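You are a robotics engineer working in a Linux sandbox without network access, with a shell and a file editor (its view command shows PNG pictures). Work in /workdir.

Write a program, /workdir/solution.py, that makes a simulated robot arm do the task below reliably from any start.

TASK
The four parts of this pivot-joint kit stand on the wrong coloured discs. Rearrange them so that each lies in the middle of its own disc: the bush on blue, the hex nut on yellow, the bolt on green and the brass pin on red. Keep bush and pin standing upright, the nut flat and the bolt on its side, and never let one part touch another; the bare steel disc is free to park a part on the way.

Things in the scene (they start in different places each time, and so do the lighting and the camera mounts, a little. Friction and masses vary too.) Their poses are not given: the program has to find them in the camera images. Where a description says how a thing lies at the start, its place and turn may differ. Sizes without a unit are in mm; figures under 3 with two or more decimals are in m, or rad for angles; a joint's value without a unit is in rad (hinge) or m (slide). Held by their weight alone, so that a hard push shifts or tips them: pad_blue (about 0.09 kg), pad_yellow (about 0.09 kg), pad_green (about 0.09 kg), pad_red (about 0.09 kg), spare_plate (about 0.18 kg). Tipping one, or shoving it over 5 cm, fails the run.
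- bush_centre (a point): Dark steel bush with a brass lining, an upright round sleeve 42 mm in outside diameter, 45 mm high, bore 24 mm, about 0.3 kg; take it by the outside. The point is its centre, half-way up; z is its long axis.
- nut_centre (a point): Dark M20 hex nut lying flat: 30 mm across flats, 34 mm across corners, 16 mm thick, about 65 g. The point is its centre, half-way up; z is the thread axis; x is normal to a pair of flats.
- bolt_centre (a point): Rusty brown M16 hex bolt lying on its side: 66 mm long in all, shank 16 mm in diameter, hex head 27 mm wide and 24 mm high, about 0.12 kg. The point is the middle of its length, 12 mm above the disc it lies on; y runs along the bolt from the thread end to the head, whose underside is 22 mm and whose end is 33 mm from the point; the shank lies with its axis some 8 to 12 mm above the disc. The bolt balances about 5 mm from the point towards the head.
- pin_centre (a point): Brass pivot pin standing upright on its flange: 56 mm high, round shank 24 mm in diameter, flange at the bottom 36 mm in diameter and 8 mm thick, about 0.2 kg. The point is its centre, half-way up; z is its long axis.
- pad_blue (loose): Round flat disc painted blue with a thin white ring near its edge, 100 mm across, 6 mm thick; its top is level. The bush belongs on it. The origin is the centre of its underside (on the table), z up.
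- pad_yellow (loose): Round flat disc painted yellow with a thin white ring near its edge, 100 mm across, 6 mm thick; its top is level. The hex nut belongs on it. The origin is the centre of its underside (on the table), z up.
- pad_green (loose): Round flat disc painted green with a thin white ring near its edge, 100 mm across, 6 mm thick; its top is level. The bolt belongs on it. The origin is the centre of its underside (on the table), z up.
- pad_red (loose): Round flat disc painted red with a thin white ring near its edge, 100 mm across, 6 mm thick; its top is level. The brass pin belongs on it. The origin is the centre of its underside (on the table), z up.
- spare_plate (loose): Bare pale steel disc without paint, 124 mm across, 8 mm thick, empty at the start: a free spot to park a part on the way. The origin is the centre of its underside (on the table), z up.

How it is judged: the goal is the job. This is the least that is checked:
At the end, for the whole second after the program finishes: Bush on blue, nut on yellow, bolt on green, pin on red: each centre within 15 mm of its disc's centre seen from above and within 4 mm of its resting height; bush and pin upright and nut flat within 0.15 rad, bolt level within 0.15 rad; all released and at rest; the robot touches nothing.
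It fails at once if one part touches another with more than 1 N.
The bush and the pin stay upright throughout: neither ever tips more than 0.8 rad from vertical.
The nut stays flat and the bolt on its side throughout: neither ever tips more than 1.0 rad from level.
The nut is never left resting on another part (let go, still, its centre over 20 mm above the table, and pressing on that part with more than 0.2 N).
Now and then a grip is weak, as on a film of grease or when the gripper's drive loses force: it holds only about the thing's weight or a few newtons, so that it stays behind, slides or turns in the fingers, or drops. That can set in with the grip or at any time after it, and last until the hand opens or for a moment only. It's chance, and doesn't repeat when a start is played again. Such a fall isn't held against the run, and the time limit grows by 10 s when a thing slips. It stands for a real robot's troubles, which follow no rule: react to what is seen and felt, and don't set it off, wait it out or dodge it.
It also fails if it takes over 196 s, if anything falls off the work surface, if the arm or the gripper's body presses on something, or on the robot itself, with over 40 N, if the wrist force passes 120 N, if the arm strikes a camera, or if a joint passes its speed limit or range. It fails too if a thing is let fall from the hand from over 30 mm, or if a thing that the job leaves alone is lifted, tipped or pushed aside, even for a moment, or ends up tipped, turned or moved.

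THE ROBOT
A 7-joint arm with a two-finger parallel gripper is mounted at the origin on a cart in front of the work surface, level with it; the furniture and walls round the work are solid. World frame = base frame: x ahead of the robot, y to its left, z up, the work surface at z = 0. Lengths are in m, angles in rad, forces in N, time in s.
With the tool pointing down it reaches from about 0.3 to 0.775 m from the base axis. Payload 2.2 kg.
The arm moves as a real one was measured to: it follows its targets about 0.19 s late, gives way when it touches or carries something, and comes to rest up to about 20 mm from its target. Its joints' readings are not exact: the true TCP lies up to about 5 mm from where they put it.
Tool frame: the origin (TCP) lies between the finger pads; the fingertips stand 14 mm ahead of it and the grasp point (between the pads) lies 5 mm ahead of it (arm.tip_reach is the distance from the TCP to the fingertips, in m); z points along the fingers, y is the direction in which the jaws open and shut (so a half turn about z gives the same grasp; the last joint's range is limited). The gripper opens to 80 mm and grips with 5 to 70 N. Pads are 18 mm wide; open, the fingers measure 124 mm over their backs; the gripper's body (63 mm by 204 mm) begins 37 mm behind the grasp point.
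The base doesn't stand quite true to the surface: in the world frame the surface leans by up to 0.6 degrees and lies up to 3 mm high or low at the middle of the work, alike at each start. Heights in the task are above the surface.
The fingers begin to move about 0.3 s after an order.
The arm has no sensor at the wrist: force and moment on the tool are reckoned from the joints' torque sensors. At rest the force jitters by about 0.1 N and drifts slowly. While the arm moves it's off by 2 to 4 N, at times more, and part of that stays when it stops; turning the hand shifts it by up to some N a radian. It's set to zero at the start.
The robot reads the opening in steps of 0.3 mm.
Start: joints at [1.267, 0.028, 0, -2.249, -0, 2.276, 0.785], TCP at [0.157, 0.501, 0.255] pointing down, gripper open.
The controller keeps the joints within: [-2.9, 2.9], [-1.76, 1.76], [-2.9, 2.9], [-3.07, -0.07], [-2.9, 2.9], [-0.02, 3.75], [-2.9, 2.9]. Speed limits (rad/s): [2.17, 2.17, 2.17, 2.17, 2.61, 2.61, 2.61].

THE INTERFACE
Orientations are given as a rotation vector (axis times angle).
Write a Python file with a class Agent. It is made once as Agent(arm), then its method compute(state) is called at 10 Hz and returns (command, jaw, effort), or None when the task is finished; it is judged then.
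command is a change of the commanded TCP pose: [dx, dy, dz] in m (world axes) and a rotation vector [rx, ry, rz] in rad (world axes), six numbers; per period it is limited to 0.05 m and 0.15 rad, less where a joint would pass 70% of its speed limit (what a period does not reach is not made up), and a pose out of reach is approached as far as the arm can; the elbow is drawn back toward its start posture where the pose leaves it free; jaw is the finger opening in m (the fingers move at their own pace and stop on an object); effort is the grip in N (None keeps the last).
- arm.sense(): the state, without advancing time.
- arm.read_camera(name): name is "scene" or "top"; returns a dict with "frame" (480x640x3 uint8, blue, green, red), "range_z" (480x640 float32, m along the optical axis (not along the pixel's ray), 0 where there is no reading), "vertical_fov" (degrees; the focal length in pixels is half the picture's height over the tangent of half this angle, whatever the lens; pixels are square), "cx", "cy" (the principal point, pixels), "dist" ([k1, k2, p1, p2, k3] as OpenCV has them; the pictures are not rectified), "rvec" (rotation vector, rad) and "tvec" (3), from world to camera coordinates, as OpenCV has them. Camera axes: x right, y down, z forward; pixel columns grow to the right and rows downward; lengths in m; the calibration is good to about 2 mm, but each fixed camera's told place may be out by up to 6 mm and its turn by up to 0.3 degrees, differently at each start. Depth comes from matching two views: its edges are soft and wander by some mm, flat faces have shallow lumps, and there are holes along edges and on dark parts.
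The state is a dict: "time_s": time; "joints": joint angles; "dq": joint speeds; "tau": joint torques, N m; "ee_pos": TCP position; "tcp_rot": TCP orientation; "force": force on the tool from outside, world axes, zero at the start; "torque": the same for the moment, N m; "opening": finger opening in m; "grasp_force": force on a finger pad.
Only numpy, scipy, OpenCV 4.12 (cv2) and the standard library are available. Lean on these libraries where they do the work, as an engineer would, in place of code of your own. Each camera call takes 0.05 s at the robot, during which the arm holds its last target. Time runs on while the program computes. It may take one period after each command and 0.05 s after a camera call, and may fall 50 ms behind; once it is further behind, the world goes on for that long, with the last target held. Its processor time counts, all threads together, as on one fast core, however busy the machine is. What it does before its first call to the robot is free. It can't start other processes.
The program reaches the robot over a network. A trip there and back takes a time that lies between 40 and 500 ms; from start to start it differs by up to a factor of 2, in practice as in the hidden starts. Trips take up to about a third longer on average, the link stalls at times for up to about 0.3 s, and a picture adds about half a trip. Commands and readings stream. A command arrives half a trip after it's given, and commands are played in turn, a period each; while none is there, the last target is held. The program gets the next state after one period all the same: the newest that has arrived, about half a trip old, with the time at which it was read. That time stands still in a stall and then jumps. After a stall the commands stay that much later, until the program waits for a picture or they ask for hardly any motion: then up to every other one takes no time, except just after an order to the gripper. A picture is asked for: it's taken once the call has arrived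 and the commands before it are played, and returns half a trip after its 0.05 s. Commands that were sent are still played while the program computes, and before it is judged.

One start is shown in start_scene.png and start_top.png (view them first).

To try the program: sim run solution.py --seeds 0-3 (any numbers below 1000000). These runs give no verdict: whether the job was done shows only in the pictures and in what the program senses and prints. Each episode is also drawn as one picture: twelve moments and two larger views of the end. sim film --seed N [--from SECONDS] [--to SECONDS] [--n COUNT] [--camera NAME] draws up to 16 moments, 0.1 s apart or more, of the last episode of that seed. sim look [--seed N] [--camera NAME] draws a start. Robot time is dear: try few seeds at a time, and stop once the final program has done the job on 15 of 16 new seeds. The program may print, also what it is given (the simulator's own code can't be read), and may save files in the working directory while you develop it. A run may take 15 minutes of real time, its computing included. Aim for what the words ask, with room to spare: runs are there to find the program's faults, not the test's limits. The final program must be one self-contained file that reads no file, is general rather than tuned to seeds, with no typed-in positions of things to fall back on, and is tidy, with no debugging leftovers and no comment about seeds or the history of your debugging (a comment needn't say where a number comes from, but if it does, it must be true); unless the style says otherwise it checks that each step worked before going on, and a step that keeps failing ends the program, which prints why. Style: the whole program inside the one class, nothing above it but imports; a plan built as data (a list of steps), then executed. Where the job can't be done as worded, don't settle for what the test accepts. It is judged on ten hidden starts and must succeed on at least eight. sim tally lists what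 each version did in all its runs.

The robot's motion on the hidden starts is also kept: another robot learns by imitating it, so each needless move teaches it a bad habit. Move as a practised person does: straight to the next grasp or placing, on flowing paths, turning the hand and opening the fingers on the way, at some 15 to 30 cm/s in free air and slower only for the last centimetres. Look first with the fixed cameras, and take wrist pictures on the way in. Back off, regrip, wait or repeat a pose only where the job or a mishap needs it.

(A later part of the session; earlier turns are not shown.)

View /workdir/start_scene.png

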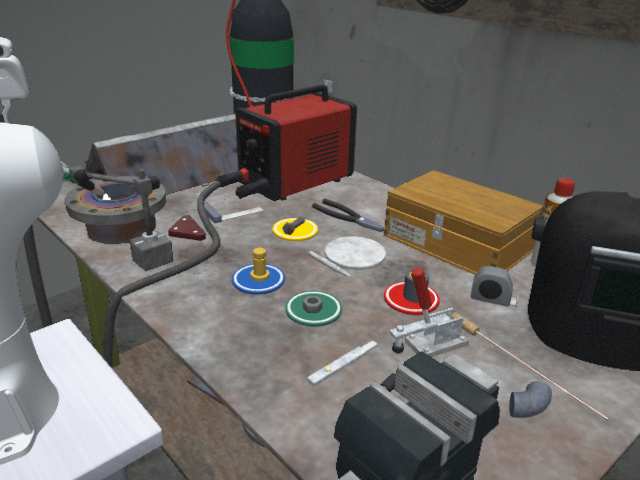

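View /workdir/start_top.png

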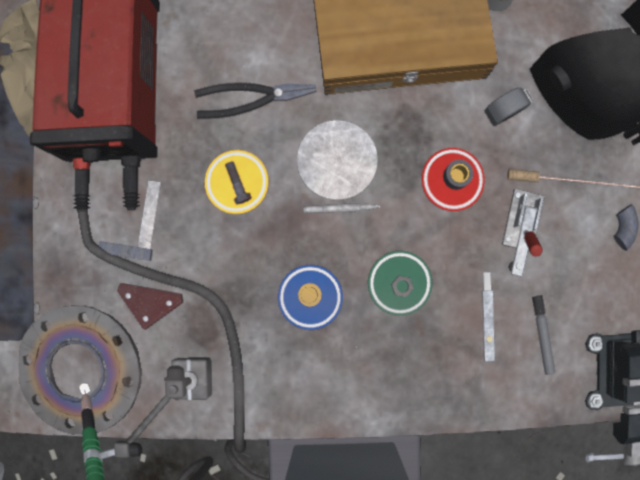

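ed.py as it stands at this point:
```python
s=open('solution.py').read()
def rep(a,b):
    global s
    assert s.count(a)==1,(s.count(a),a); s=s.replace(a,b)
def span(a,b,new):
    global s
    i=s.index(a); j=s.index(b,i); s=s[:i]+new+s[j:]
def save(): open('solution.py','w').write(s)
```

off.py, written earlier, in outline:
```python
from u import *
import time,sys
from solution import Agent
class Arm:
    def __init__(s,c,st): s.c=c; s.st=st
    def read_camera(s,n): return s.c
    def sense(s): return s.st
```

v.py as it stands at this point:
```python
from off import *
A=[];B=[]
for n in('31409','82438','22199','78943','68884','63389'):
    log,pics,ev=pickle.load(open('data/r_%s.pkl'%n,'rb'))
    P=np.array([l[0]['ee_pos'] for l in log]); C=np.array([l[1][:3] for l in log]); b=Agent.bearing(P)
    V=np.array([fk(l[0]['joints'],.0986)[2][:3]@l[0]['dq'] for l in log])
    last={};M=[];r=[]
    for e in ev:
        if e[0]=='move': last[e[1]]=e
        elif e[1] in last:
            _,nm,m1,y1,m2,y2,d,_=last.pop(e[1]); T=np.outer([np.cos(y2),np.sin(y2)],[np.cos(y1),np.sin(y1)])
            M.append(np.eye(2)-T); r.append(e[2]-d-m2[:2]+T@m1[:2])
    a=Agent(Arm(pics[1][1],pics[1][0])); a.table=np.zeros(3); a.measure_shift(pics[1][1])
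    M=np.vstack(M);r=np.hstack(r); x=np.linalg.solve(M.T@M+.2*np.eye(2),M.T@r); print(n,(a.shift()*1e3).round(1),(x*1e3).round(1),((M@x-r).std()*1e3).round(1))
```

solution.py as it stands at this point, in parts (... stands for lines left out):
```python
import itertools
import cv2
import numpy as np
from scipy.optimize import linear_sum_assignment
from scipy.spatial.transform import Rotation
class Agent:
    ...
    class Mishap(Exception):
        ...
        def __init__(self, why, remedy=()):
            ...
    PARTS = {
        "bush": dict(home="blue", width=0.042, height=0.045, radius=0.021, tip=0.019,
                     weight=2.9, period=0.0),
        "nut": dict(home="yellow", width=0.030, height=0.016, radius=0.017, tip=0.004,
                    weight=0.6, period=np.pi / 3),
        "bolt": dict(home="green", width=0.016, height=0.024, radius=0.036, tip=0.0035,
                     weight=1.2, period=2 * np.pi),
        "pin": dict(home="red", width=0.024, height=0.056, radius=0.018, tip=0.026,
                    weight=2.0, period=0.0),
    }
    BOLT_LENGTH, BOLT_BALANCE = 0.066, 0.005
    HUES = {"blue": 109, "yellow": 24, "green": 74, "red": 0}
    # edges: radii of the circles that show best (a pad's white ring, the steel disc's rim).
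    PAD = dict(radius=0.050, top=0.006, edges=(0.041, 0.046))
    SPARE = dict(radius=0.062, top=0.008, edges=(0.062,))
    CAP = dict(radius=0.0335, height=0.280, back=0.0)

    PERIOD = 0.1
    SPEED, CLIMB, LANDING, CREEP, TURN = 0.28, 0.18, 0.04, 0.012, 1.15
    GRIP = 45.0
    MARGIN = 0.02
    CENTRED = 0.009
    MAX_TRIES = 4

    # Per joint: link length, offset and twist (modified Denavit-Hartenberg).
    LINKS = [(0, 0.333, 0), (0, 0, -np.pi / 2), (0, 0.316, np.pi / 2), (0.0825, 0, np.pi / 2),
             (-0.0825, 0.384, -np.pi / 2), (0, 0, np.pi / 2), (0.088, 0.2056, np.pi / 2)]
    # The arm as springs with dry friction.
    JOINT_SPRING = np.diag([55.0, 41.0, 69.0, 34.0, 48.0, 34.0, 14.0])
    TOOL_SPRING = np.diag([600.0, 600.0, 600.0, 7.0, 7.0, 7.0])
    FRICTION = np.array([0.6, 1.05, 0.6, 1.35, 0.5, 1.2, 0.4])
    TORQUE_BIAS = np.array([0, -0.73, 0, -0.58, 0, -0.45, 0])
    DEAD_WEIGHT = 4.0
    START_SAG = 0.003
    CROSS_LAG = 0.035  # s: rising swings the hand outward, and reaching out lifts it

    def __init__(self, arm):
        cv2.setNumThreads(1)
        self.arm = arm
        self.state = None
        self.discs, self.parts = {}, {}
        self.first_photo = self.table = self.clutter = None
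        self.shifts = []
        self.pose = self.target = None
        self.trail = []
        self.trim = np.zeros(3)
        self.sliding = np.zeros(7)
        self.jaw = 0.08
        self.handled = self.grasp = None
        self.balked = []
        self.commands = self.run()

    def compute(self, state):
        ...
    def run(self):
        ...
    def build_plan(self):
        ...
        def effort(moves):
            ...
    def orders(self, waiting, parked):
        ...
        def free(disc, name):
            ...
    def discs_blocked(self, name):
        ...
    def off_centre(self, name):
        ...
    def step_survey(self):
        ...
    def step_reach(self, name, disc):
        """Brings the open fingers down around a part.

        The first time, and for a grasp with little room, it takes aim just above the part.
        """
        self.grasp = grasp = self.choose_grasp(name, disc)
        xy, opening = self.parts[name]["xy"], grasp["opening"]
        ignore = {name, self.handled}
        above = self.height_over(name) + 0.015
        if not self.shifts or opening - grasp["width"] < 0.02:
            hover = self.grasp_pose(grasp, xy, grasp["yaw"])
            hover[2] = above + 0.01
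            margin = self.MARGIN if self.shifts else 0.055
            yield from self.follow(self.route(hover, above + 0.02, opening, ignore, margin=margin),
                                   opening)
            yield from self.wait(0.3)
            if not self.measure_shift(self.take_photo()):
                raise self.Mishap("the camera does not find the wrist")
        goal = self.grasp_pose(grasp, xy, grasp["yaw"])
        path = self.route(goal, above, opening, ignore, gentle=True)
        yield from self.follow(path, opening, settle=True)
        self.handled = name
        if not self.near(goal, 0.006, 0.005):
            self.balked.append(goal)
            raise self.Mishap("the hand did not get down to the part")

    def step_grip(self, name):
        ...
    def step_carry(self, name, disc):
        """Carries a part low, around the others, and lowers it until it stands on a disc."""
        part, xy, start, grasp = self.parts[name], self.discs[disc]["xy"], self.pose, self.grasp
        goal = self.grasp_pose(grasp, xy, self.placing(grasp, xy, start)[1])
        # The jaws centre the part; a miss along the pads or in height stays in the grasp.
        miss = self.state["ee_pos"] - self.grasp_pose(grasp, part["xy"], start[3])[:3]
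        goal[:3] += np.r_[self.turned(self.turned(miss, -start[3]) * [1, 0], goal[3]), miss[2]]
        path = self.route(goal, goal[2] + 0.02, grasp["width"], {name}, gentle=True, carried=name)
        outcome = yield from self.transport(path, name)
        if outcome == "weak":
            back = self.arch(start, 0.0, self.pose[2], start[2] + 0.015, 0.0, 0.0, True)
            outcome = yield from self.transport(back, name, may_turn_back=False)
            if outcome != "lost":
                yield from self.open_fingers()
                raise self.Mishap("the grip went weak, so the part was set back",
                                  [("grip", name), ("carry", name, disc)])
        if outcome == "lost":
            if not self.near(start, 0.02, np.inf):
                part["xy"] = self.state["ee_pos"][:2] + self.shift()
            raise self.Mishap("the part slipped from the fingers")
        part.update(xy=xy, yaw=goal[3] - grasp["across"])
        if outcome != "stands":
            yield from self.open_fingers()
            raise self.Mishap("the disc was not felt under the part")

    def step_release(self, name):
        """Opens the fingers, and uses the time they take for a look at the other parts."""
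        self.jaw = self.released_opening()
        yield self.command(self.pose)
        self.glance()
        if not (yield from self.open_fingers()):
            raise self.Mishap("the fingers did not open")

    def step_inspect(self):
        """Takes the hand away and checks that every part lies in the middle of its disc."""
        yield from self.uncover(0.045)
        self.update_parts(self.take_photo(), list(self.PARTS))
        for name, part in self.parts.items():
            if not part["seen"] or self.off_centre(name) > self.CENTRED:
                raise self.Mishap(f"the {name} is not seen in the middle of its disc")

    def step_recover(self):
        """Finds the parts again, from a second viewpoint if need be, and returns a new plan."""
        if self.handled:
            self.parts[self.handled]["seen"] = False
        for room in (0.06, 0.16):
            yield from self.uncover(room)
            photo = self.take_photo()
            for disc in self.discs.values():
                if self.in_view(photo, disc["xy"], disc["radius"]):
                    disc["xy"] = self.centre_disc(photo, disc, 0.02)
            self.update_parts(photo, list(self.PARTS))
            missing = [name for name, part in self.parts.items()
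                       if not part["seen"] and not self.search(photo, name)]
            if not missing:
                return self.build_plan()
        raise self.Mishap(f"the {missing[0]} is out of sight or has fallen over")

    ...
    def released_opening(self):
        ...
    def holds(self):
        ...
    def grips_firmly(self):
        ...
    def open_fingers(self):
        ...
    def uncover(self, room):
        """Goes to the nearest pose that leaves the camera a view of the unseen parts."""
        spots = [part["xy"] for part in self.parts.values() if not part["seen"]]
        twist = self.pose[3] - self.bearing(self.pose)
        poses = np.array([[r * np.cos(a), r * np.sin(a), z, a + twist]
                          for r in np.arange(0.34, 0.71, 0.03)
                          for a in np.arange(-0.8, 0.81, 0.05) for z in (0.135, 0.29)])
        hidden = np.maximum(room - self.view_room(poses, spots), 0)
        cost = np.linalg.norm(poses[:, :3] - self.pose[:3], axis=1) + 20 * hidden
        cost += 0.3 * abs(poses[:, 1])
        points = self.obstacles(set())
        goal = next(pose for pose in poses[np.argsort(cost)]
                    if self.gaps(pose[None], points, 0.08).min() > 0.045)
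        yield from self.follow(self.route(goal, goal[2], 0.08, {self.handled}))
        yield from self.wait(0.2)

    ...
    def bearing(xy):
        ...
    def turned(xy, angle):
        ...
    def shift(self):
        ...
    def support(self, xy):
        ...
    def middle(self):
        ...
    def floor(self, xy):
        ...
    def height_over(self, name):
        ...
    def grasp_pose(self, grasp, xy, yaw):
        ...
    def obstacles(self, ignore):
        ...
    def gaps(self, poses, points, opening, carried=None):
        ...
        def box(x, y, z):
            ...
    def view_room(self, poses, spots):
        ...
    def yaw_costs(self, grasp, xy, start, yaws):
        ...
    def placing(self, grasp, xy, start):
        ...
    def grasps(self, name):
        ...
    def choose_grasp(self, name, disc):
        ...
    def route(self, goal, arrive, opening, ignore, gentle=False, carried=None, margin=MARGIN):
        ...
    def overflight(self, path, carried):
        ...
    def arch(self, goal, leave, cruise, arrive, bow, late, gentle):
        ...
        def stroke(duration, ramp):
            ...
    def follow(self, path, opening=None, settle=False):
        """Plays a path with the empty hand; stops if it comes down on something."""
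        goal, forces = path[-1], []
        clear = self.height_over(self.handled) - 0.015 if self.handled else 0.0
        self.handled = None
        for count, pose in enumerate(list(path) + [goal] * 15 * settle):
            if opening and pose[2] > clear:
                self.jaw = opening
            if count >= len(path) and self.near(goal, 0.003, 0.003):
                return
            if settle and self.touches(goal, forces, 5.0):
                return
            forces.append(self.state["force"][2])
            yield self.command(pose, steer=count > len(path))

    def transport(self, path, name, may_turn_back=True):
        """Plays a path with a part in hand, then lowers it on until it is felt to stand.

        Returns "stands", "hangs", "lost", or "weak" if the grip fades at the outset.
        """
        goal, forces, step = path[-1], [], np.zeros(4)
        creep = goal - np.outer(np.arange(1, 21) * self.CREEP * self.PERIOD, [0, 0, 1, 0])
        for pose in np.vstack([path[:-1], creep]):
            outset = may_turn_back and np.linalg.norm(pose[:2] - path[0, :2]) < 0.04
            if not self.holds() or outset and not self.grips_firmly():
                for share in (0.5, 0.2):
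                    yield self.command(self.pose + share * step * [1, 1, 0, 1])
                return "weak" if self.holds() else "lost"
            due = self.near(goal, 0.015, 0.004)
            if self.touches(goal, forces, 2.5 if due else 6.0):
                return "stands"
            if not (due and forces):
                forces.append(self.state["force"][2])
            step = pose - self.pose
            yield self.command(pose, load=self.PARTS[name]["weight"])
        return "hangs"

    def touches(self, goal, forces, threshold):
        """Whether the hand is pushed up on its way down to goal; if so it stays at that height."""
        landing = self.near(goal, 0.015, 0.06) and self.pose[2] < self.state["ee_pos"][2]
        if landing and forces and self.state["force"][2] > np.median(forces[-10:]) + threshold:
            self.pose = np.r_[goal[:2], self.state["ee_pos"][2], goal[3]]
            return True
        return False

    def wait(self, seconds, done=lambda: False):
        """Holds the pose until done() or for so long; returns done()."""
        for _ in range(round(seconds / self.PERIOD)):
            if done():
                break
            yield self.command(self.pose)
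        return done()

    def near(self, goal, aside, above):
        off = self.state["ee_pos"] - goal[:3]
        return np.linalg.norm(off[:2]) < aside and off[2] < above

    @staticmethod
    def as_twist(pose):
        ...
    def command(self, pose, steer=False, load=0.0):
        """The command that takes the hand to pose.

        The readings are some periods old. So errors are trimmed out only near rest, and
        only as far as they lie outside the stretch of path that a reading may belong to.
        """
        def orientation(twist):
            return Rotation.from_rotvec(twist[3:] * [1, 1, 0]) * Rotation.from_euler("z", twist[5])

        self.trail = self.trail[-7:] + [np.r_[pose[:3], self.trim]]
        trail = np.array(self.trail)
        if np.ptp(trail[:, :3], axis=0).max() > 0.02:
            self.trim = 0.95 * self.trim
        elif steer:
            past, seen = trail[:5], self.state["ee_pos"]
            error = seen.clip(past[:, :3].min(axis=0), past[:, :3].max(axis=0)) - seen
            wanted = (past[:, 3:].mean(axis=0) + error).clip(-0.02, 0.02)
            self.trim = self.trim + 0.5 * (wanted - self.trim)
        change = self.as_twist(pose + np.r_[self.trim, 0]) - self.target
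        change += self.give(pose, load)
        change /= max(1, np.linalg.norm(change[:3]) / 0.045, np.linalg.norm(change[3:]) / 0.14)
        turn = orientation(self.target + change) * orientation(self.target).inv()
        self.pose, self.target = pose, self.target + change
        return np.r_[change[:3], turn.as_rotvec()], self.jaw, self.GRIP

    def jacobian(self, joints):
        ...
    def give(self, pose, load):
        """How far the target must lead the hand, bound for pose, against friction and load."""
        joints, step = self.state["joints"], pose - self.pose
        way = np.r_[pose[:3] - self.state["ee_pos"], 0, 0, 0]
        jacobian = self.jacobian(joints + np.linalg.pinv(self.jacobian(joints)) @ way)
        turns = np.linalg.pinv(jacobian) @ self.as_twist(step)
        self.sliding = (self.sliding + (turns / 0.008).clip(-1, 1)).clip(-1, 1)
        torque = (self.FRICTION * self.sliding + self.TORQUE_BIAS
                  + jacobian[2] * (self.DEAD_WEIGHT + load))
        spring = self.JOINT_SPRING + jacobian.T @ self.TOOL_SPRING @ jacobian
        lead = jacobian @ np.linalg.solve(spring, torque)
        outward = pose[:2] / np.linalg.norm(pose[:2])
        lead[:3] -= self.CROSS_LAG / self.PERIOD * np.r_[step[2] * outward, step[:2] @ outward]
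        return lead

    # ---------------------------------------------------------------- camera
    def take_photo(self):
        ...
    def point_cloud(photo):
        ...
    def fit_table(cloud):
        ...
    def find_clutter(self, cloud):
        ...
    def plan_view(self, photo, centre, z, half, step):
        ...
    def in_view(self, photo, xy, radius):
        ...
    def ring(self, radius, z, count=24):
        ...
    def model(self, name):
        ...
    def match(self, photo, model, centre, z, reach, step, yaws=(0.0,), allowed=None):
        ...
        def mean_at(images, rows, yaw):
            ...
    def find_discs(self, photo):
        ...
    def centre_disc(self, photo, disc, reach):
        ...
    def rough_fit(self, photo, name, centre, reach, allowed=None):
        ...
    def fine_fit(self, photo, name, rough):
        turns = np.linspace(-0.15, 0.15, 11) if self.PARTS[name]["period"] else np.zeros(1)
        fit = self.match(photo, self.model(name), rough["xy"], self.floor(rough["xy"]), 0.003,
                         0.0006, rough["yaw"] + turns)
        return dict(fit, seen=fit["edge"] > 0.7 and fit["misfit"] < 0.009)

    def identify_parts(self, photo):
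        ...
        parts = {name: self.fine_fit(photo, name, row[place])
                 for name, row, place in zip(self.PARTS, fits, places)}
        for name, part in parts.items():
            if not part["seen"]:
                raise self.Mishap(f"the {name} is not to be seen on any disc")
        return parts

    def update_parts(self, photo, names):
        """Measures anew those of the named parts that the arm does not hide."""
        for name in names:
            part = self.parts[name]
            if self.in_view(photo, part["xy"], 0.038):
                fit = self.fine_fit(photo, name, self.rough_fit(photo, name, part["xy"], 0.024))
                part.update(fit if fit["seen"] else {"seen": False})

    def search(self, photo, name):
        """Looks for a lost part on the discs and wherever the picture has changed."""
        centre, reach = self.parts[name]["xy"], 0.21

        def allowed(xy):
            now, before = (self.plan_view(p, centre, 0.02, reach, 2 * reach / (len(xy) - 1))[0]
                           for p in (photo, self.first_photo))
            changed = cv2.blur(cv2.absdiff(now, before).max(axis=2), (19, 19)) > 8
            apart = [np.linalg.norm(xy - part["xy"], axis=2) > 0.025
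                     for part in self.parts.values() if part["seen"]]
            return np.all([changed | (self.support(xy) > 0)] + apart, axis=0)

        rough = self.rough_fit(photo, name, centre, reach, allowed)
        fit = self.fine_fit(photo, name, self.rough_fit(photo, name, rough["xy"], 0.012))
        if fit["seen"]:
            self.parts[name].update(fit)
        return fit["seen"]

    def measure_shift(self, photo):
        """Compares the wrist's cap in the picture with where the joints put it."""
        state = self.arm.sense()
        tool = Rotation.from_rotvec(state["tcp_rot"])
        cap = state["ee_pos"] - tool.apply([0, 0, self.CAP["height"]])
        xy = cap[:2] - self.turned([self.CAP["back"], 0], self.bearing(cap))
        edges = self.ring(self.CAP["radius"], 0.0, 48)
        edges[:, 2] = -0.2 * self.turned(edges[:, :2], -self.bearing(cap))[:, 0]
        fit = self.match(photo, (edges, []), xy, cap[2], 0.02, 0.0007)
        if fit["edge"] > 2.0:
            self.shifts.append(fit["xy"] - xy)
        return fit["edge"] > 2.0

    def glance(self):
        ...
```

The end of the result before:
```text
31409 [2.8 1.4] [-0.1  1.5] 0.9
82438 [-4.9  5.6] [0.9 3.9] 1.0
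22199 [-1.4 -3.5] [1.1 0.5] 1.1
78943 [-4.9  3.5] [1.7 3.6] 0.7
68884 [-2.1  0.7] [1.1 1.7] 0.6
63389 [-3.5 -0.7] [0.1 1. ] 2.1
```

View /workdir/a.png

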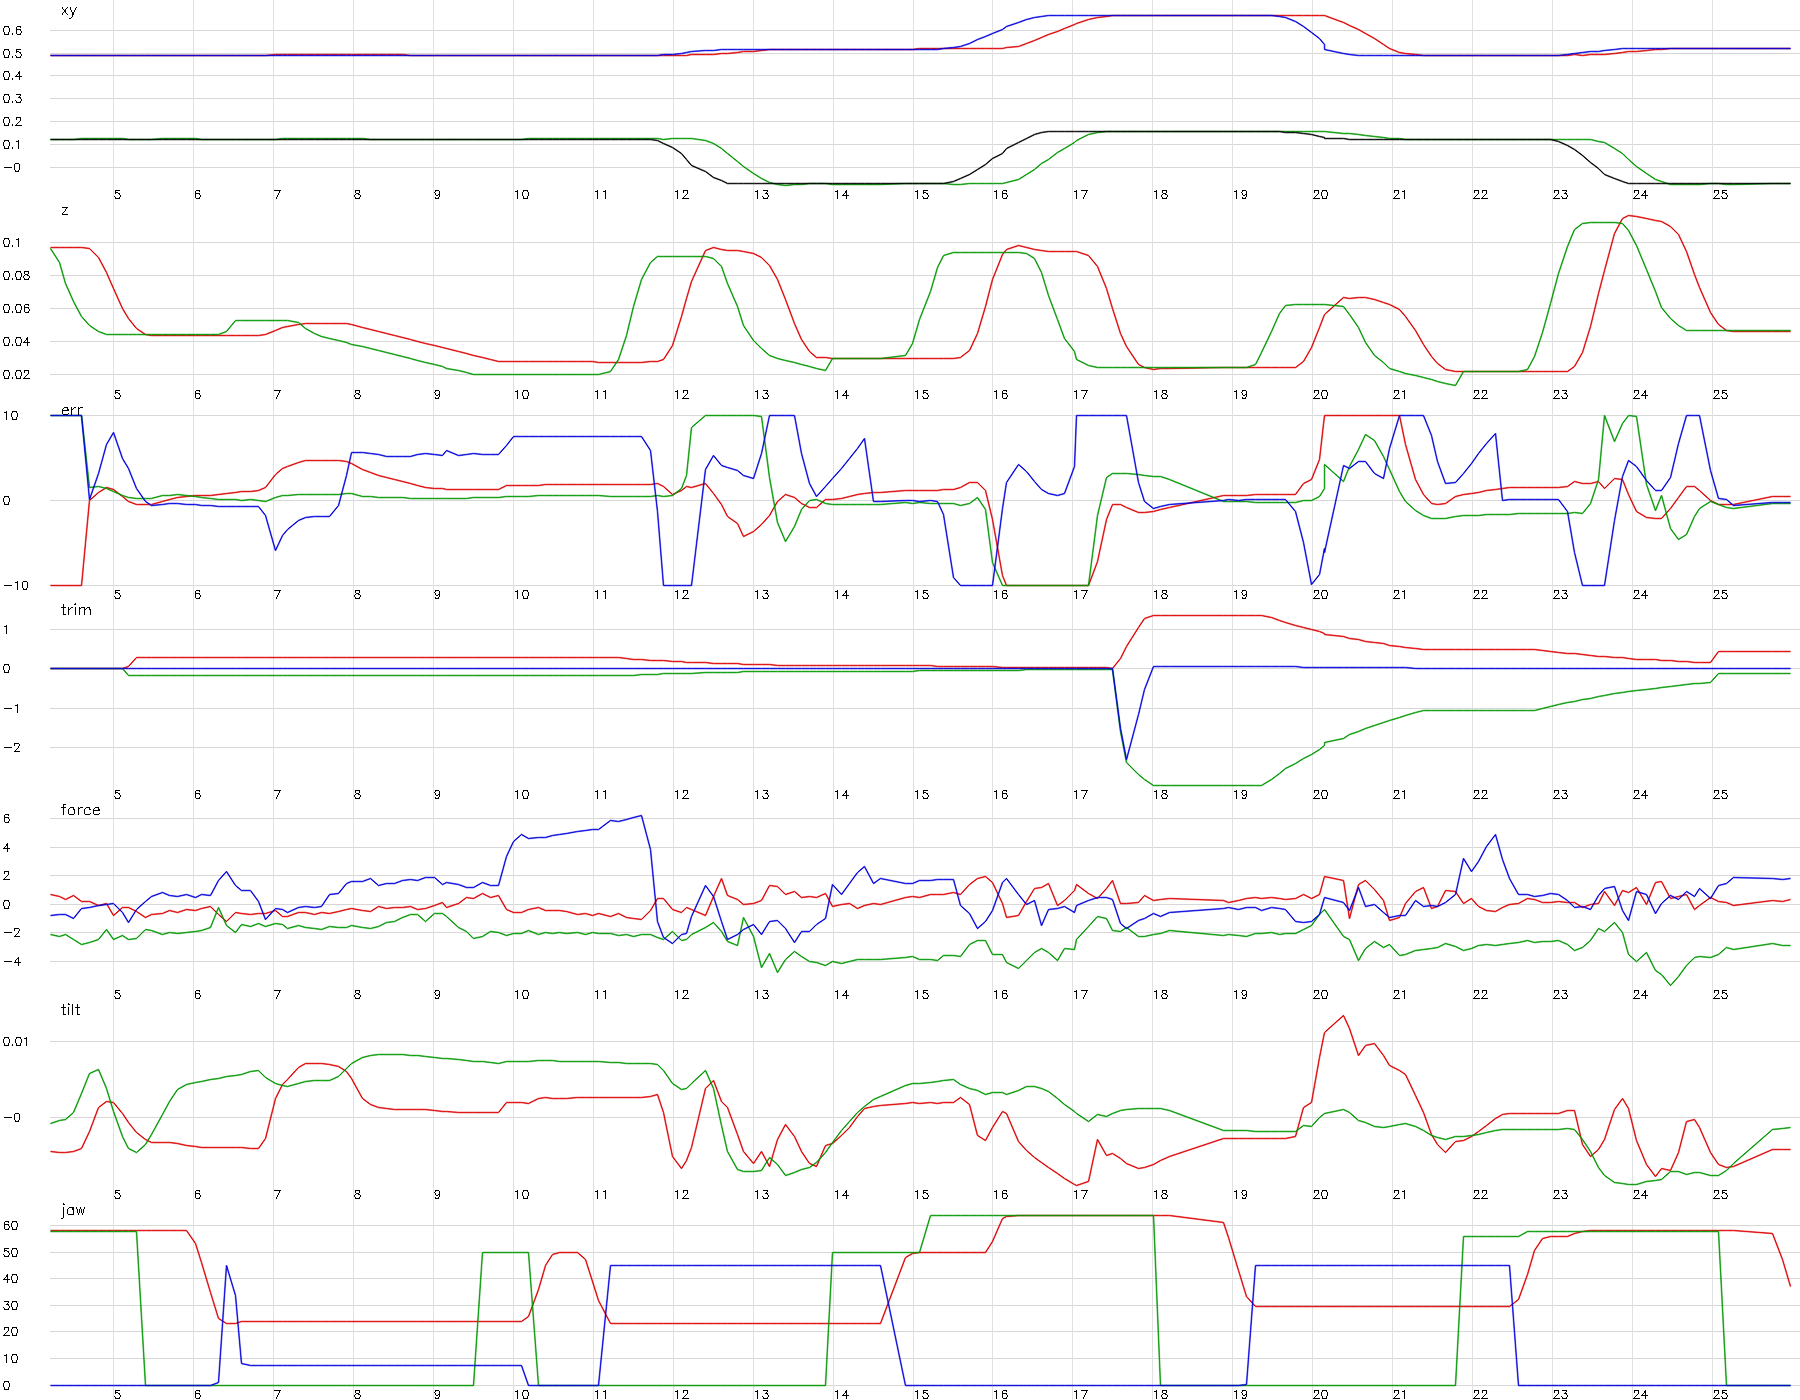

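```bash
cd /workdir; python3 - <<'E'
from ed import *
span('''        outcome = yield from self.transport(path''','    def step_release','''        outcome = yield from self.transport(path, name)
        if outcome == "weak" and (yield from self.set_back(start)):
            raise self.Mishap("the grip went weak, so the part was set back",
                              [("grip", name), ("carry", name, disc)])
        if outcome != "down":
            if not self.near(start, 0.02, np.inf):
                part["xy"] = self.state["ee_pos"][:2] + self.shift()
            raise self.Mishap("the part slipped from the fingers")
        part.update(xy=xy, yaw=goal[3] - grasp["across"])

''')
span('    def transport','    def touches','''    def transport(self, path, name):
        """Plays a path with a part in hand, then lowers it on until it is felt to stand.

        A part that slides up between the fingers gives no push, so the depth is limited.
        Returns "down", "lost", or "weak" if the grip fades at the outset.
        """
        goal, forces, step = path[-1], [], np.zeros(4)
        creep = goal - np.outer(np.arange(1, 21) * self.CREEP * self.PERIOD, [0, 0, 1, 0])
        for count, pose in enumerate(np.vstack([path[:-1], creep])):
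            outset = count < len(path) / 2 and np.linalg.norm(pose[:2] - path[0, :2]) < 0.04
            if not self.holds() or outset and not self.grips_firmly():
                for share in (0.5, 0.2):
                    yield self.command(self.pose + share * step * [1, 1, 0, 1])
                return "weak" if self.holds() else "lost"
            if count > len(path) / 2:
                due = self.near(goal, 0.015, 0.004)
                if self.touches(goal, forces, 2.5 if due else 6.0):
                    return "down"
                if self.near(goal, 0.015, -0.005):
                    break
            if count <= len(path) / 2 or not due:
                forces.append(self.state["force"][2])
            step = pose - self.pose
            yield self.command(pose, load=self.PARTS[name]["weight"])
        self.pose = np.r_[goal[:2], self.state["ee_pos"][2], goal[3]]
        return "down"

    def set_back(self, start):
        """Returns a part to where it was taken and lets go; tells whether it was still held."""
        for pose in self.arch(start, 0.0, self.pose[2], start[2] + 0.015, 0.0, 0.0, True):
            if not self.holds():
                return False
            yield self.command(pose)
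        yield from self.wait(0.8, lambda: self.at_rest() and self.near(start, 0.006, 0.004))
        return self.holds() and (yield from self.open_fingers())

''')
rep('''            if count > len(path) / 2:
                due = self.near(goal, 0.015, 0.004)
                if self.touches(goal, forces, 2.5 if due else 6.0):
                    return "down"
                if self.near(goal, 0.015, -0.005):
                    break
            if count <= len(path) / 2 or not due:
''','''            due = count > len(path) / 2 and self.near(goal, 0.015, 0.004)
            too_deep = due and self.near(goal, 0.015, -0.005)
            if too_deep or self.touches(goal, forces, 2.5 if due else 6.0):
                break
            if not due:
''')
span('    def touches','    def wait','''    def touches(self, goal, forces, threshold):
        """Whether the hand is pushed up, more than of late, on its way down to goal."""
        landing = self.near(goal, 0.015, 0.12) and self.pose[2] < self.state["ee_pos"][2]
        return landing and forces and self.state["force"][2] > np.median(forces[-10:]) + threshold

''')
rep('''            if settle and self.touches(goal, forces, 5.0):
                return
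''','''            if settle and self.touches(goal, forces, 5.0):
                self.pose = np.r_[goal[:2], self.state["ee_pos"][2], goal[3]]
                return
''')
rep('steer=count > len(path))','steer=count > len(path) and self.at_rest())')
rep('self.near(goal, 0.003, 0.003):','self.near(goal, 0.004, 0.004):')
rep('self.near(goal, 0.006, 0.005):','self.near(goal, 0.006, 0.006):')
rep('''    def near(self''','''    def at_rest(self):
        speed = self.jacobian(self.state["joints"])[:3] @ self.state["dq"]
        return np.linalg.norm(speed) < 0.008

    def near(self''')
span('        self.trail = self.trail[-7:]','        change = self.as_twist','''        if steer:
            self.trim = (self.trim + 0.15 * (pose[:3] - self.state["ee_pos"])).clip(-0.015, 0.015)
        self.trim = self.trim * np.exp(-np.linalg.norm(pose[:3] - self.pose[:3]) / 0.2)
''')
span('''        """The command that takes the hand to pose.''','        def orientation','''        """The command that takes the hand to pose; steer trims out the error left at rest."""
''')
rep('        self.trail = []\n','        self.last_step = np.zeros(4)\n')
rep('[0.6, 1.05, 0.6, 1.35, 0.5, 1.2, 0.4]','[0.3, 1.05, 0.3, 1.35, 0.3, 1.2, 0.4]')
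rep('''step[:2] @ outward]
''','''step[:2] @ outward]
        lead[:2] += self.INERTIA / self.PERIOD ** 2 * (step - self.last_step)[:2]
        self.last_step = step
''')
rep('''lifts it
''','''lifts it
    INERTIA = 0.006  # s^2: mass over stiffness
''')
rep(', back=0.0)',')')
rep('''        xy = cap[:2] - self.turned([self.CAP["back"], 0], self.bearing(cap))
''','')
rep('(edges, []), xy, cap[2]','(edges, []), cap[:2], cap[2]')
rep('fit["xy"] - xy)','fit["xy"] - cap[:2])')
rep('height=0.280)','height=0.280, slope=-0.2)')
rep('edges[:, 2] = -0.2 *','edges[:, 2] = self.CAP["slope"] *')
rep('fit["misfit"] < 0.009','fit["misfit"] < 0.006 + self.PARTS[name]["height"] / 8')
rep('''        return dict(fit, seen=fit["edge"] > 0.7 and fit["misfit"] < 0.006 + self.PARTS[name]["height"] / 8)''','''        tolerance = 0.006 + self.PARTS[name]["height"] / 8
        return dict(fit, seen=fit["edge"] > 0.7 and fit["misfit"] < tolerance)''')
save()
E
cat > fault.txt <<'E'

Base2=Agent
class Agent(Base2):
    done=set()
    def grasps(s,name):
        for c,g in super().grasps(name):
            if name!='bolt' or 'bolt' in s.done or g['width']>.05: yield c,g
    def transport(s,path,name):
        if name in s.done: return (yield from super().transport(path,name))
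        s.done.add(name)
        mid=(path[0]+path[-1])/2; g=path[np.linalg.norm(path[:,:2]-mid[:2],axis=1).argmin()].copy(); g[2]=path[-1][2]-.005
        yield from super().transport(s.route(g,g[2]+.025,.04,{name},gentle=True,carried=name),name)
        yield from s.open_fingers()
        return 'lost'
    def step_recover(s):
        if s.handled in('nut','pin'):
            up=s.pose+[0,0,.06,0]; h=s.handled
            yield from s.follow(s.arch(up,0,up[2],up[2],0,0,False)); s.handled=h
            s.parts[h]['xy']=s.parts[h]['xy']+[.03,.03]
        r=yield from super().step_recover()
        print('   found',{n:(p['xy'].round(3).tolist(),round(float(p['edge']),1),round(float(p['misfit'])*1e3,1)) for n,p in s.parts.items()})
        return r
E
cat solution.py tail.txt fault.txt > devf.py; sim run devf.py --seeds 7-8
```

```text
seed 7: ran (21.2 s, 1.35 s of it while the program computed)
  peaks (forces smoothed over 0.04 s; joint_speed as a share of its limit): {'wrist_N': 13.35, 'joint_speed': 0.35}
  printed:
    6.5 pin>spare pick [ 0.5 -0.1 -1. ] w 23.2 yaw 0.40>0.36 place [116.   57.6   4. ] skew 0.00 gaps [23. 38.]
    8.9 s, carry pin spare: the part slipped from the fingers
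    12.8 s, recover: the pin is out of sight or has fallen over
    14.9 s, recover: the pin is out of sight or has fallen over
    17.2 s, recover: the pin is out of sight or has fallen over
    19.3 s, recover: the pin is out of sight or has fallen over
    Giving up: 'recover' failed 4 times.
    data/r_04432.pkl shift [-5.6 -1.4]
seed 8: ran (81.61 s, 0.76 s of it while the program computed)
  peaks (forces smoothed over 0.04 s; joint_speed as a share of its limit): {'wrist_N': 10.67, 'joint_speed': 0.46}
  printed:
    6.7 bush>spare pick [ 0.4 -0.2 -1.2] w 41.2 yaw 0.20>0.15 place [64.  43.7 -1.4] skew 0.00 gaps [22. 43.]
    9.8 s, carry bush spare: the part slipped from the fingers
       saw bush [6.3 5.1] e 2.0 m 4.6
       found {'bush': ([0.558, 0.145], 2.0, 4.6), 'nut': ([0.624, 0.016], 2.1, 2.5), 'bolt': ([0.477, -0.059], 3.9, 2.8), 'pin': ([0.65, -0.163], 2.8, 4.8)}
    16.8 bolt>spare pick [-0.1 -0.4 -0.5] w 65.0 yaw -0.77>-0.30 place [ -2.5 -74.4  -1.1] skew 0.00 gaps [53. 11.]
    20.2 s, carry bolt spare: the part slipped from the fingers
       saw bolt [1.2 0.6] e 2.6 m 3.6
       found {'bush': ([0.558, 0.145], 2.0, 3.1), 'nut': ([0.624, 0.016], 2.1, 3.0), 'bolt': ([0.487, 0.022], 2.6, 3.6), 'pin': ([0.649, -0.163], 2.8, 4.1)}
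    26.3 bolt>spare pick [1.2 1.8 3.5] w 14.7 yaw 1.24>1.01 place [0.7 1.4 2.7] skew 0.00 gaps [29. 24.]
    32.6 nut>yellow pick [ 0.3 -1.  -0.2] w 29.2 yaw 0.76>0.76 place [146.1  75.4   1.4] skew -0.00 gaps [20. 54.]
    33.6 s, carry nut yellow: the part slipped from the fingers
       saw bolt [1.5 0.9] e 3.6 m 2.9
       found {'bush': ([0.556, 0.149], 1.7, 3.8), 'nut': ([0.624, 0.015], 2.0, 3.1), 'bolt': ([0.49, 0.096], 3.6, 2.9), 'pin': ([0.649, -0.164], 2.8, 5.9)}
    39.7 nut>yellow pick [ 0.1 -1.4  0. ] w 29.5 yaw 0.73>0.57 place [-0.3 -0.9 -0.5] skew 0.00 gaps [25. 40.]
       saw nut [ 0.  -1.5] e 3.5 m 2.9
    46.6 bolt>green pick [ 0.4  0.7 -0.2] w 14.7 yaw 0.98>0.98 place [-138.7   81.4    2.8] skew 0.00 gaps [26. 29.]
    49.2 s, carry bolt green: the grip went weak, so the part was set back
    50.3 bolt>green pick [-0.3  1.   1.5] w 15.0 yaw 0.98>0.80 place [ 0.3 -0.6  2.2] skew 0.00 gaps [26. 25.]
    57.1 pin>spare pick [ 0.1 -0.5 -0.4] w 23.2 yaw 0.40>0.62 place [  76.6 -125.2   -8.4] skew -0.00 gaps [22. 46.]
    60.7 s, carry pin spare: the part slipped from the fingers
       saw bolt [0. 0.] e 1.9 m 3.1
       saw pin [-27. -27.] e 0.9 m 8.2
       found {'bush': ([0.553, 0.146], 1.7, 2.9), 'nut': ([0.478, -0.062], 3.5, 2.9), 'bolt': ([0.628, 0.015], 1.9, 3.1), 'pin': ([0.574, -0.029], 0.9, 8.2)}
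    66.9 bush>blue pick [ 0.3 -0.4  0.1] w 41.2 yaw 0.80>0.29 place [-2.4 -0.8  0.4] skew -0.00 gaps [46. 24.]
       saw bush [-3.6  0.3] e 2.0 m 5.7
    74.2 pin>red pick [ 0.4 -1.  -0.1] w 23.2 yaw 0.40>0.74 place [-0.6  1.3  0.3] skew 0.00 gaps [24. 46.]
       saw pin [-3.6 -0.6] e 2.4 m 4.0
    Done after 79.6 s; seen off centre: bush 2.3 mm, nut 1.5 mm, bolt 0.0 mm, pin 3.6 mm
    data/r_51595.pkl shift [-2.5 -3.2]
seed 7 drawn, picture: /workdir/pics/film_21_7.png
seed 8 drawn, picture: /workdir/pics/film_21_8.png
2 run
```

```bash
cd /workdir; cat > v.py <<'E'
from off import *
rows=[]
for n,ts,c in(('04432',(9,11,14),(.56,.14)),('51595',(10,61,70),(.57,.03))):
    log,pics,ev=pickle.load(open('data/r_%s.pkl'%n,'rb'))
    a=Agent(Arm(pics[0][1],log[0][0])); a.compute(log[0][0]); a.compute(log[0][0]); r=[]
    for t in ts:
        p=[p for s,p in pics if s['time_s']>t][0]; im,h,_=a.plan_view(p,np.array(c),.007,.16,.0008); r.append(im)
        if t==ts[1]: r.append(col(h,-.01,.07))
    rows.append(np.hstack(r))
cv2.imwrite('b.png',np.vstack(rows))
E
python3 v.py
```

View /workdir/b.png

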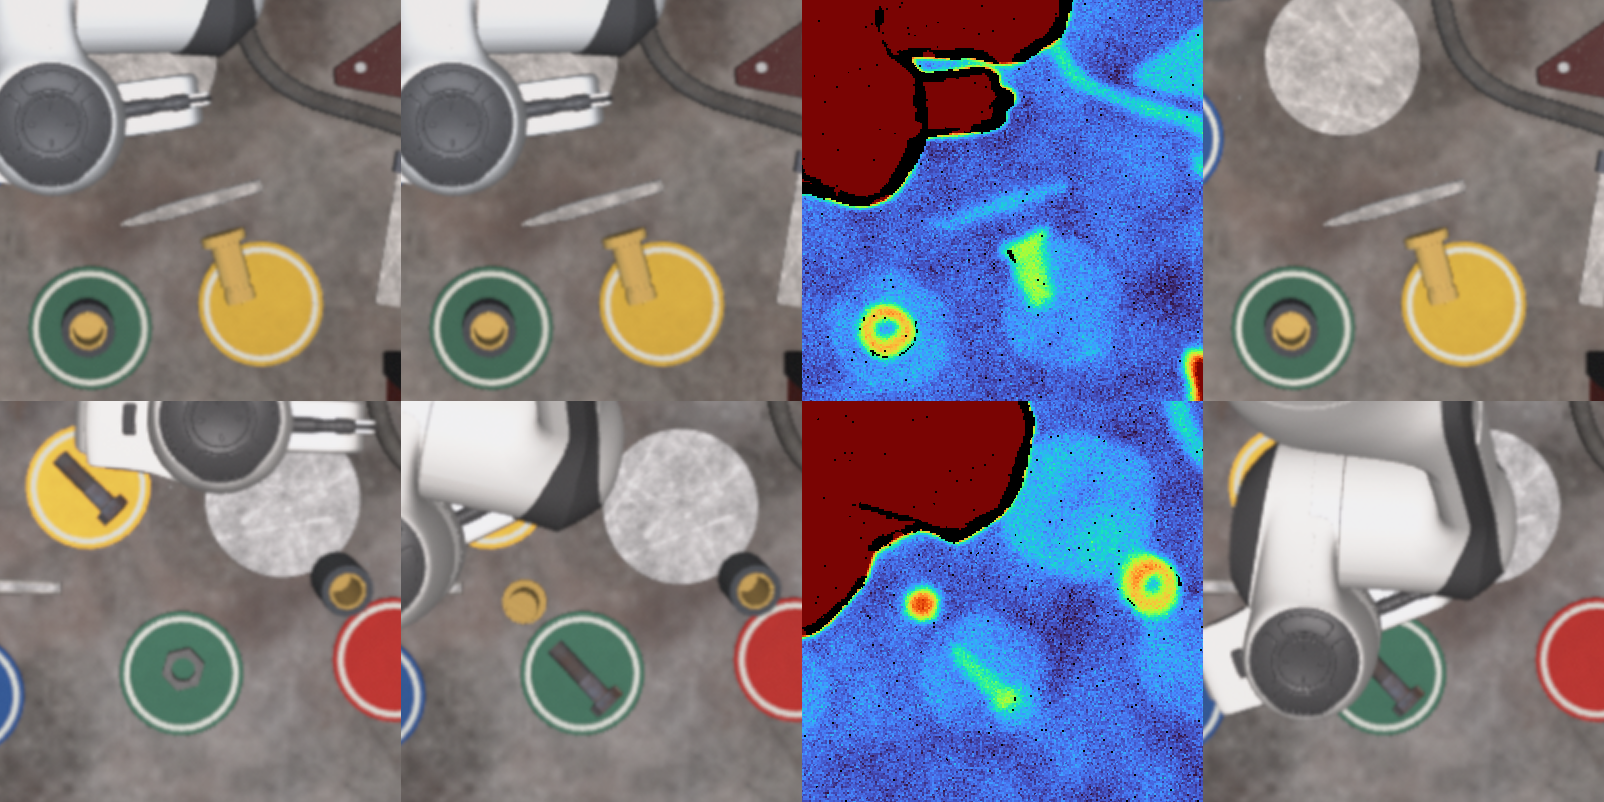

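```bash
cd /workdir; python3 - <<'E'
from ed import *
span('    def update_parts','    def search','''    def locate(self, photo, name, centre, reach, allowed=None):
        """Finds a part near centre, also if it lies just past the edge of the search."""
        rough = self.rough_fit(photo, name, centre, reach, allowed)
        if np.linalg.norm(rough["xy"] - centre) > 0.015:
            rough = self.rough_fit(photo, name, rough["xy"], 0.021)
        return self.fine_fit(photo, name, rough)

    def update_scene(self, photo, names):
        """Measures anew the discs and the named parts, as far as the arm does not hide them."""
        for disc in self.discs.values():
            if self.in_view(photo, disc["xy"], disc["radius"]):
                disc["xy"] = self.centre_disc(photo, disc, 0.02)
        for name in names:
            part = self.parts[name]
            if self.in_view(photo, part["xy"], 0.038):
                fit = self.locate(photo, name, part["xy"], 0.024)
                part.update(fit if fit["seen"] else {"seen": False})

''')
span('''            for disc in self.discs.values():
                if self.in_view''','            self.update_parts(photo','')
rep('''        rough = self.rough_fit(photo, name, centre, reach, allowed)
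        fit = self.fine_fit(photo, name, self.rough_fit(photo, name, rough["xy"], 0.012))
''','''        fit = self.locate(photo, name, centre, reach, allowed)
''')
import ed
ed.s=ed.s.replace('update_parts','update_scene')
span('    def touches','    def wait','''    def touches(self, goal, forces, threshold):
        """Whether the hand, on its way down to goal, is held up and pushed more than of late."""
        landing = self.near(goal, 0.015, 0.12) and self.pose[2] < self.state["ee_pos"][2]
        pushed = forces and self.state["force"][2] > np.median(forces[-10:]) + threshold
        return landing and pushed and self.velocity()[2] > -0.02

''')
span('    def at_rest','    def near','''    def velocity(self):
        return self.jacobian(self.state["joints"])[:3] @ self.state["dq"]

    def at_rest(self):
        return np.linalg.norm(self.velocity()) < 0.008

''')
rep('''        yield from self.follow(self.route(goal, goal[2], 0.08, {self.handled}))
''','''        path = self.route(goal, goal[2], 0.08, {self.handled})
        yield from self.follow(path, self.jaw or self.grasp["opening"])
''')
save()
E
sed -i 's/update_parts/update_scene/g' tail.txt; sed -i "s/    done=set()/    done={'pin','bush'}/" fault.txt
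cat solution.py tail.txt fault.txt > devf.py; sim run devf.py --seeds 9-10
```

```text
seed 9: ran (63.44 s, 0.41 s of it while the program computed)
  peaks (forces smoothed over 0.04 s; joint_speed as a share of its limit): {'wrist_N': 9.47, 'joint_speed': 0.45}
  printed:
    6.6 nut>spare pick [ 0.3  0.1 -0.7] w 29.5 yaw 0.76>0.76 place [-43.2 327.6   2.8] skew -0.00 gaps [39. 11.]
    7.7 s, carry nut spare: the part slipped from the fingers
       saw nut [-28.5 -26.1] e 1.7 m 4.3
       found {'bush': ([0.622, 0.054], 2.2, 4.7), 'nut': ([0.63, 0.194], 1.7, 4.3), 'bolt': ([0.527, -0.114], 2.2, 4.2), 'pin': ([0.452, 0.066], 1.3, 3.1)}
    15.1 bolt>spare pick [ 0.5  0.1 -0.2] w 64.7 yaw 0.42>0.42 place [-144.3   20.5    1.3] skew 0.00 gaps [37. 14.]
    16.3 s, carry bolt spare: the part slipped from the fingers
       saw bolt [ 2.1 -0.6] e 2.2 m 3.2
       found {'bush': ([0.623, 0.054], 2.6, 5.6), 'nut': ([0.63, 0.194], 1.8, 3.9), 'bolt': ([0.529, -0.115], 2.2, 3.2), 'pin': ([0.452, 0.069], 1.1, 3.3)}
    22.4 bolt>spare pick [-0.8 -0.8 -0.3] w 14.7 yaw -1.15>-0.64 place [-0.2 -0.1  0.2] skew 0.00 gaps [63. 21.]
       saw bolt [2.4 2.7] e 3.2 m 2.1
    29.3 bush>blue pick [-0.  -0.1 -0.5] w 41.2 yaw -0.28>-0.58 place [-1.9 -0.9 -0.7] skew 0.00 gaps [53. 35.]
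       saw bush [0.6 0. ] e 2.5 m 3.9
    36.2 pin>red pick [ 0.4 -0.4 -0.3] w 23.2 yaw -0.08>-0.08 place [-172.2   16.9   -0.4] skew 0.00 gaps [55. 61.]
    39.1 s, carry pin red: the grip went weak, so the part was set back
    40.1 pin>red pick [1.  0.6 1.3] w 23.2 yaw -0.08>-0.15 place [0.8 0.6 1.9] skew 0.00 gaps [55. 61.]
       saw pin [3.  3.6] e 2.4 m 3.1
    47.3 nut>yellow pick [ 0.4  0.2 -0.7] w 29.5 yaw 0.73>0.57 place [ 0.9  2.5 -1.4] skew 0.00 gaps [33. 36.]
       saw nut [0.  1.5] e 3.1 m 3.9
    54.9 bolt>green pick [-0.1 -0.6 -1.3] w 14.7 yaw -0.69>0.06 place [ 0.2  0.3 -1.5] skew 0.00 gaps [17. 14.]
       saw bolt [3.9 2.4] e 1.9 m 3.4
    Done after 61.3 s; seen off centre: bush 0.6 mm, nut 1.5 mm, bolt 4.6 mm, pin 4.7 mm
    data/r_03636.pkl shift [3.5 2.1]
seed 10: ran (71.75 s, 0.68 s of it while the program computed)
  peaks (forces smoothed over 0.04 s; joint_speed as a share of its limit): {'wrist_N': 36.31, 'joint_speed': 0.48}
  printed:
    5.7 s, reach bolt spare: the hand did not get down to the part
       saw bolt [-0.6  0. ] e 2.7 m 3.6
       found {'bush': ([0.528, -0.137], 2.5, 7.1), 'nut': ([0.693, -0.091], 2.8, 2.4), 'bolt': ([0.666, 0.239], 2.7, 3.6), 'pin': ([0.648, 0.065], 1.5, 2.8)}
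    10.7 pin>spare pick [-0.1  0.9 -0.3] w 23.2 yaw 1.40>1.36 place [2.1 0.7 5.8] skew 0.00 gaps [31. 86.]
    18.0 nut>yellow pick [ 0.4 -0.  -0.9] w 29.2 yaw 0.26>0.37 place [ 28.1 -85.7  -3.6] skew 0.00 gaps [42. 63.]
    21.0 s, carry nut yellow: the part slipped from the fingers
       saw nut [-33.3 -25.5] e 1.3 m 2.8
       saw pin [3.  0.9] e 1.5 m 3.6
       found {'bush': ([0.528, -0.137], 2.4, 4.4), 'nut': ([0.67, -0.015], 1.3, 2.8), 'bolt': ([0.666, 0.239], 2.7, 3.6), 'pin': ([0.442, 0.026], 1.5, 3.6)}
    27.3 pin>red pick [ 0.6 -0.4  0.1] w 23.2 yaw 0.40>0.20 place [ 0.2 -1.2  2. ] skew 0.00 gaps [66. 30.]
    34.9 nut>yellow pick [-0.4 -0.1 -0.9] w 29.2 yaw -0.70>-0.57 place [-0.7 -0.8 -1.6] skew 0.00 gaps [24. 66.]
       saw pin [-1.5  4.5] e 2.8 m 3.6
       saw nut [4.8 0.9] e 3.3 m 3.8
    44.0 bolt>spare pick [-0.1 -2.2 -0.9] w 65.6 yaw 1.46>1.31 place [104.7  99.8  -7. ] skew -0.15 gaps [ 6. 77.]
    47.1 s, carry bolt spare: the part slipped from the fingers
       saw bolt [-1.5  2.1] e 1.9 m 3.7
       found {'bush': ([0.527, -0.136], 2.3, 5.2), 'nut': ([0.65, 0.068], 3.3, 4.1), 'bolt': ([0.542, 0.127], 1.9, 3.7), 'pin': ([0.694, -0.095], 2.8, 2.3)}
    52.6 bush>blue pick [ 0.6  0.2 -0.1] w 41.2 yaw 0.80>1.39 place [-1.1  1.5 -1.5] skew -0.00 gaps [42.  9.]
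       saw bush [-1.2  3. ] e 2.5 m 5.7
    61.4 bolt>green pick [ 0.3 -0.5 -1. ] w 14.7 yaw -0.10>-0.10 place [ 18.2 266.6  -5.1] skew 0.00 gaps [49. 15.]
    63.5 s, carry bolt green: the grip went weak, so the part was set back
    64.4 bolt>green pick [ 1.1 -0.4 -1.3] w 14.7 yaw -0.10>-0.83 place [ 0.8 -1.4  0.1] skew 0.00 gaps [49. 27.]
       saw bolt [3.  3.9] e 2.1 m 2.8
    Done after 69.8 s; seen off centre: bush 2.4 mm, nut 5.2 mm, bolt 4.9 mm, pin 4.7 mm
    data/r_15051.pkl shift [-1.4 -0.7]
seed 9 drawn, picture: /workdir/pics/film_23_9.png
seed 10 drawn, picture: /workdir/pics/film_23_10.png
2 run
```

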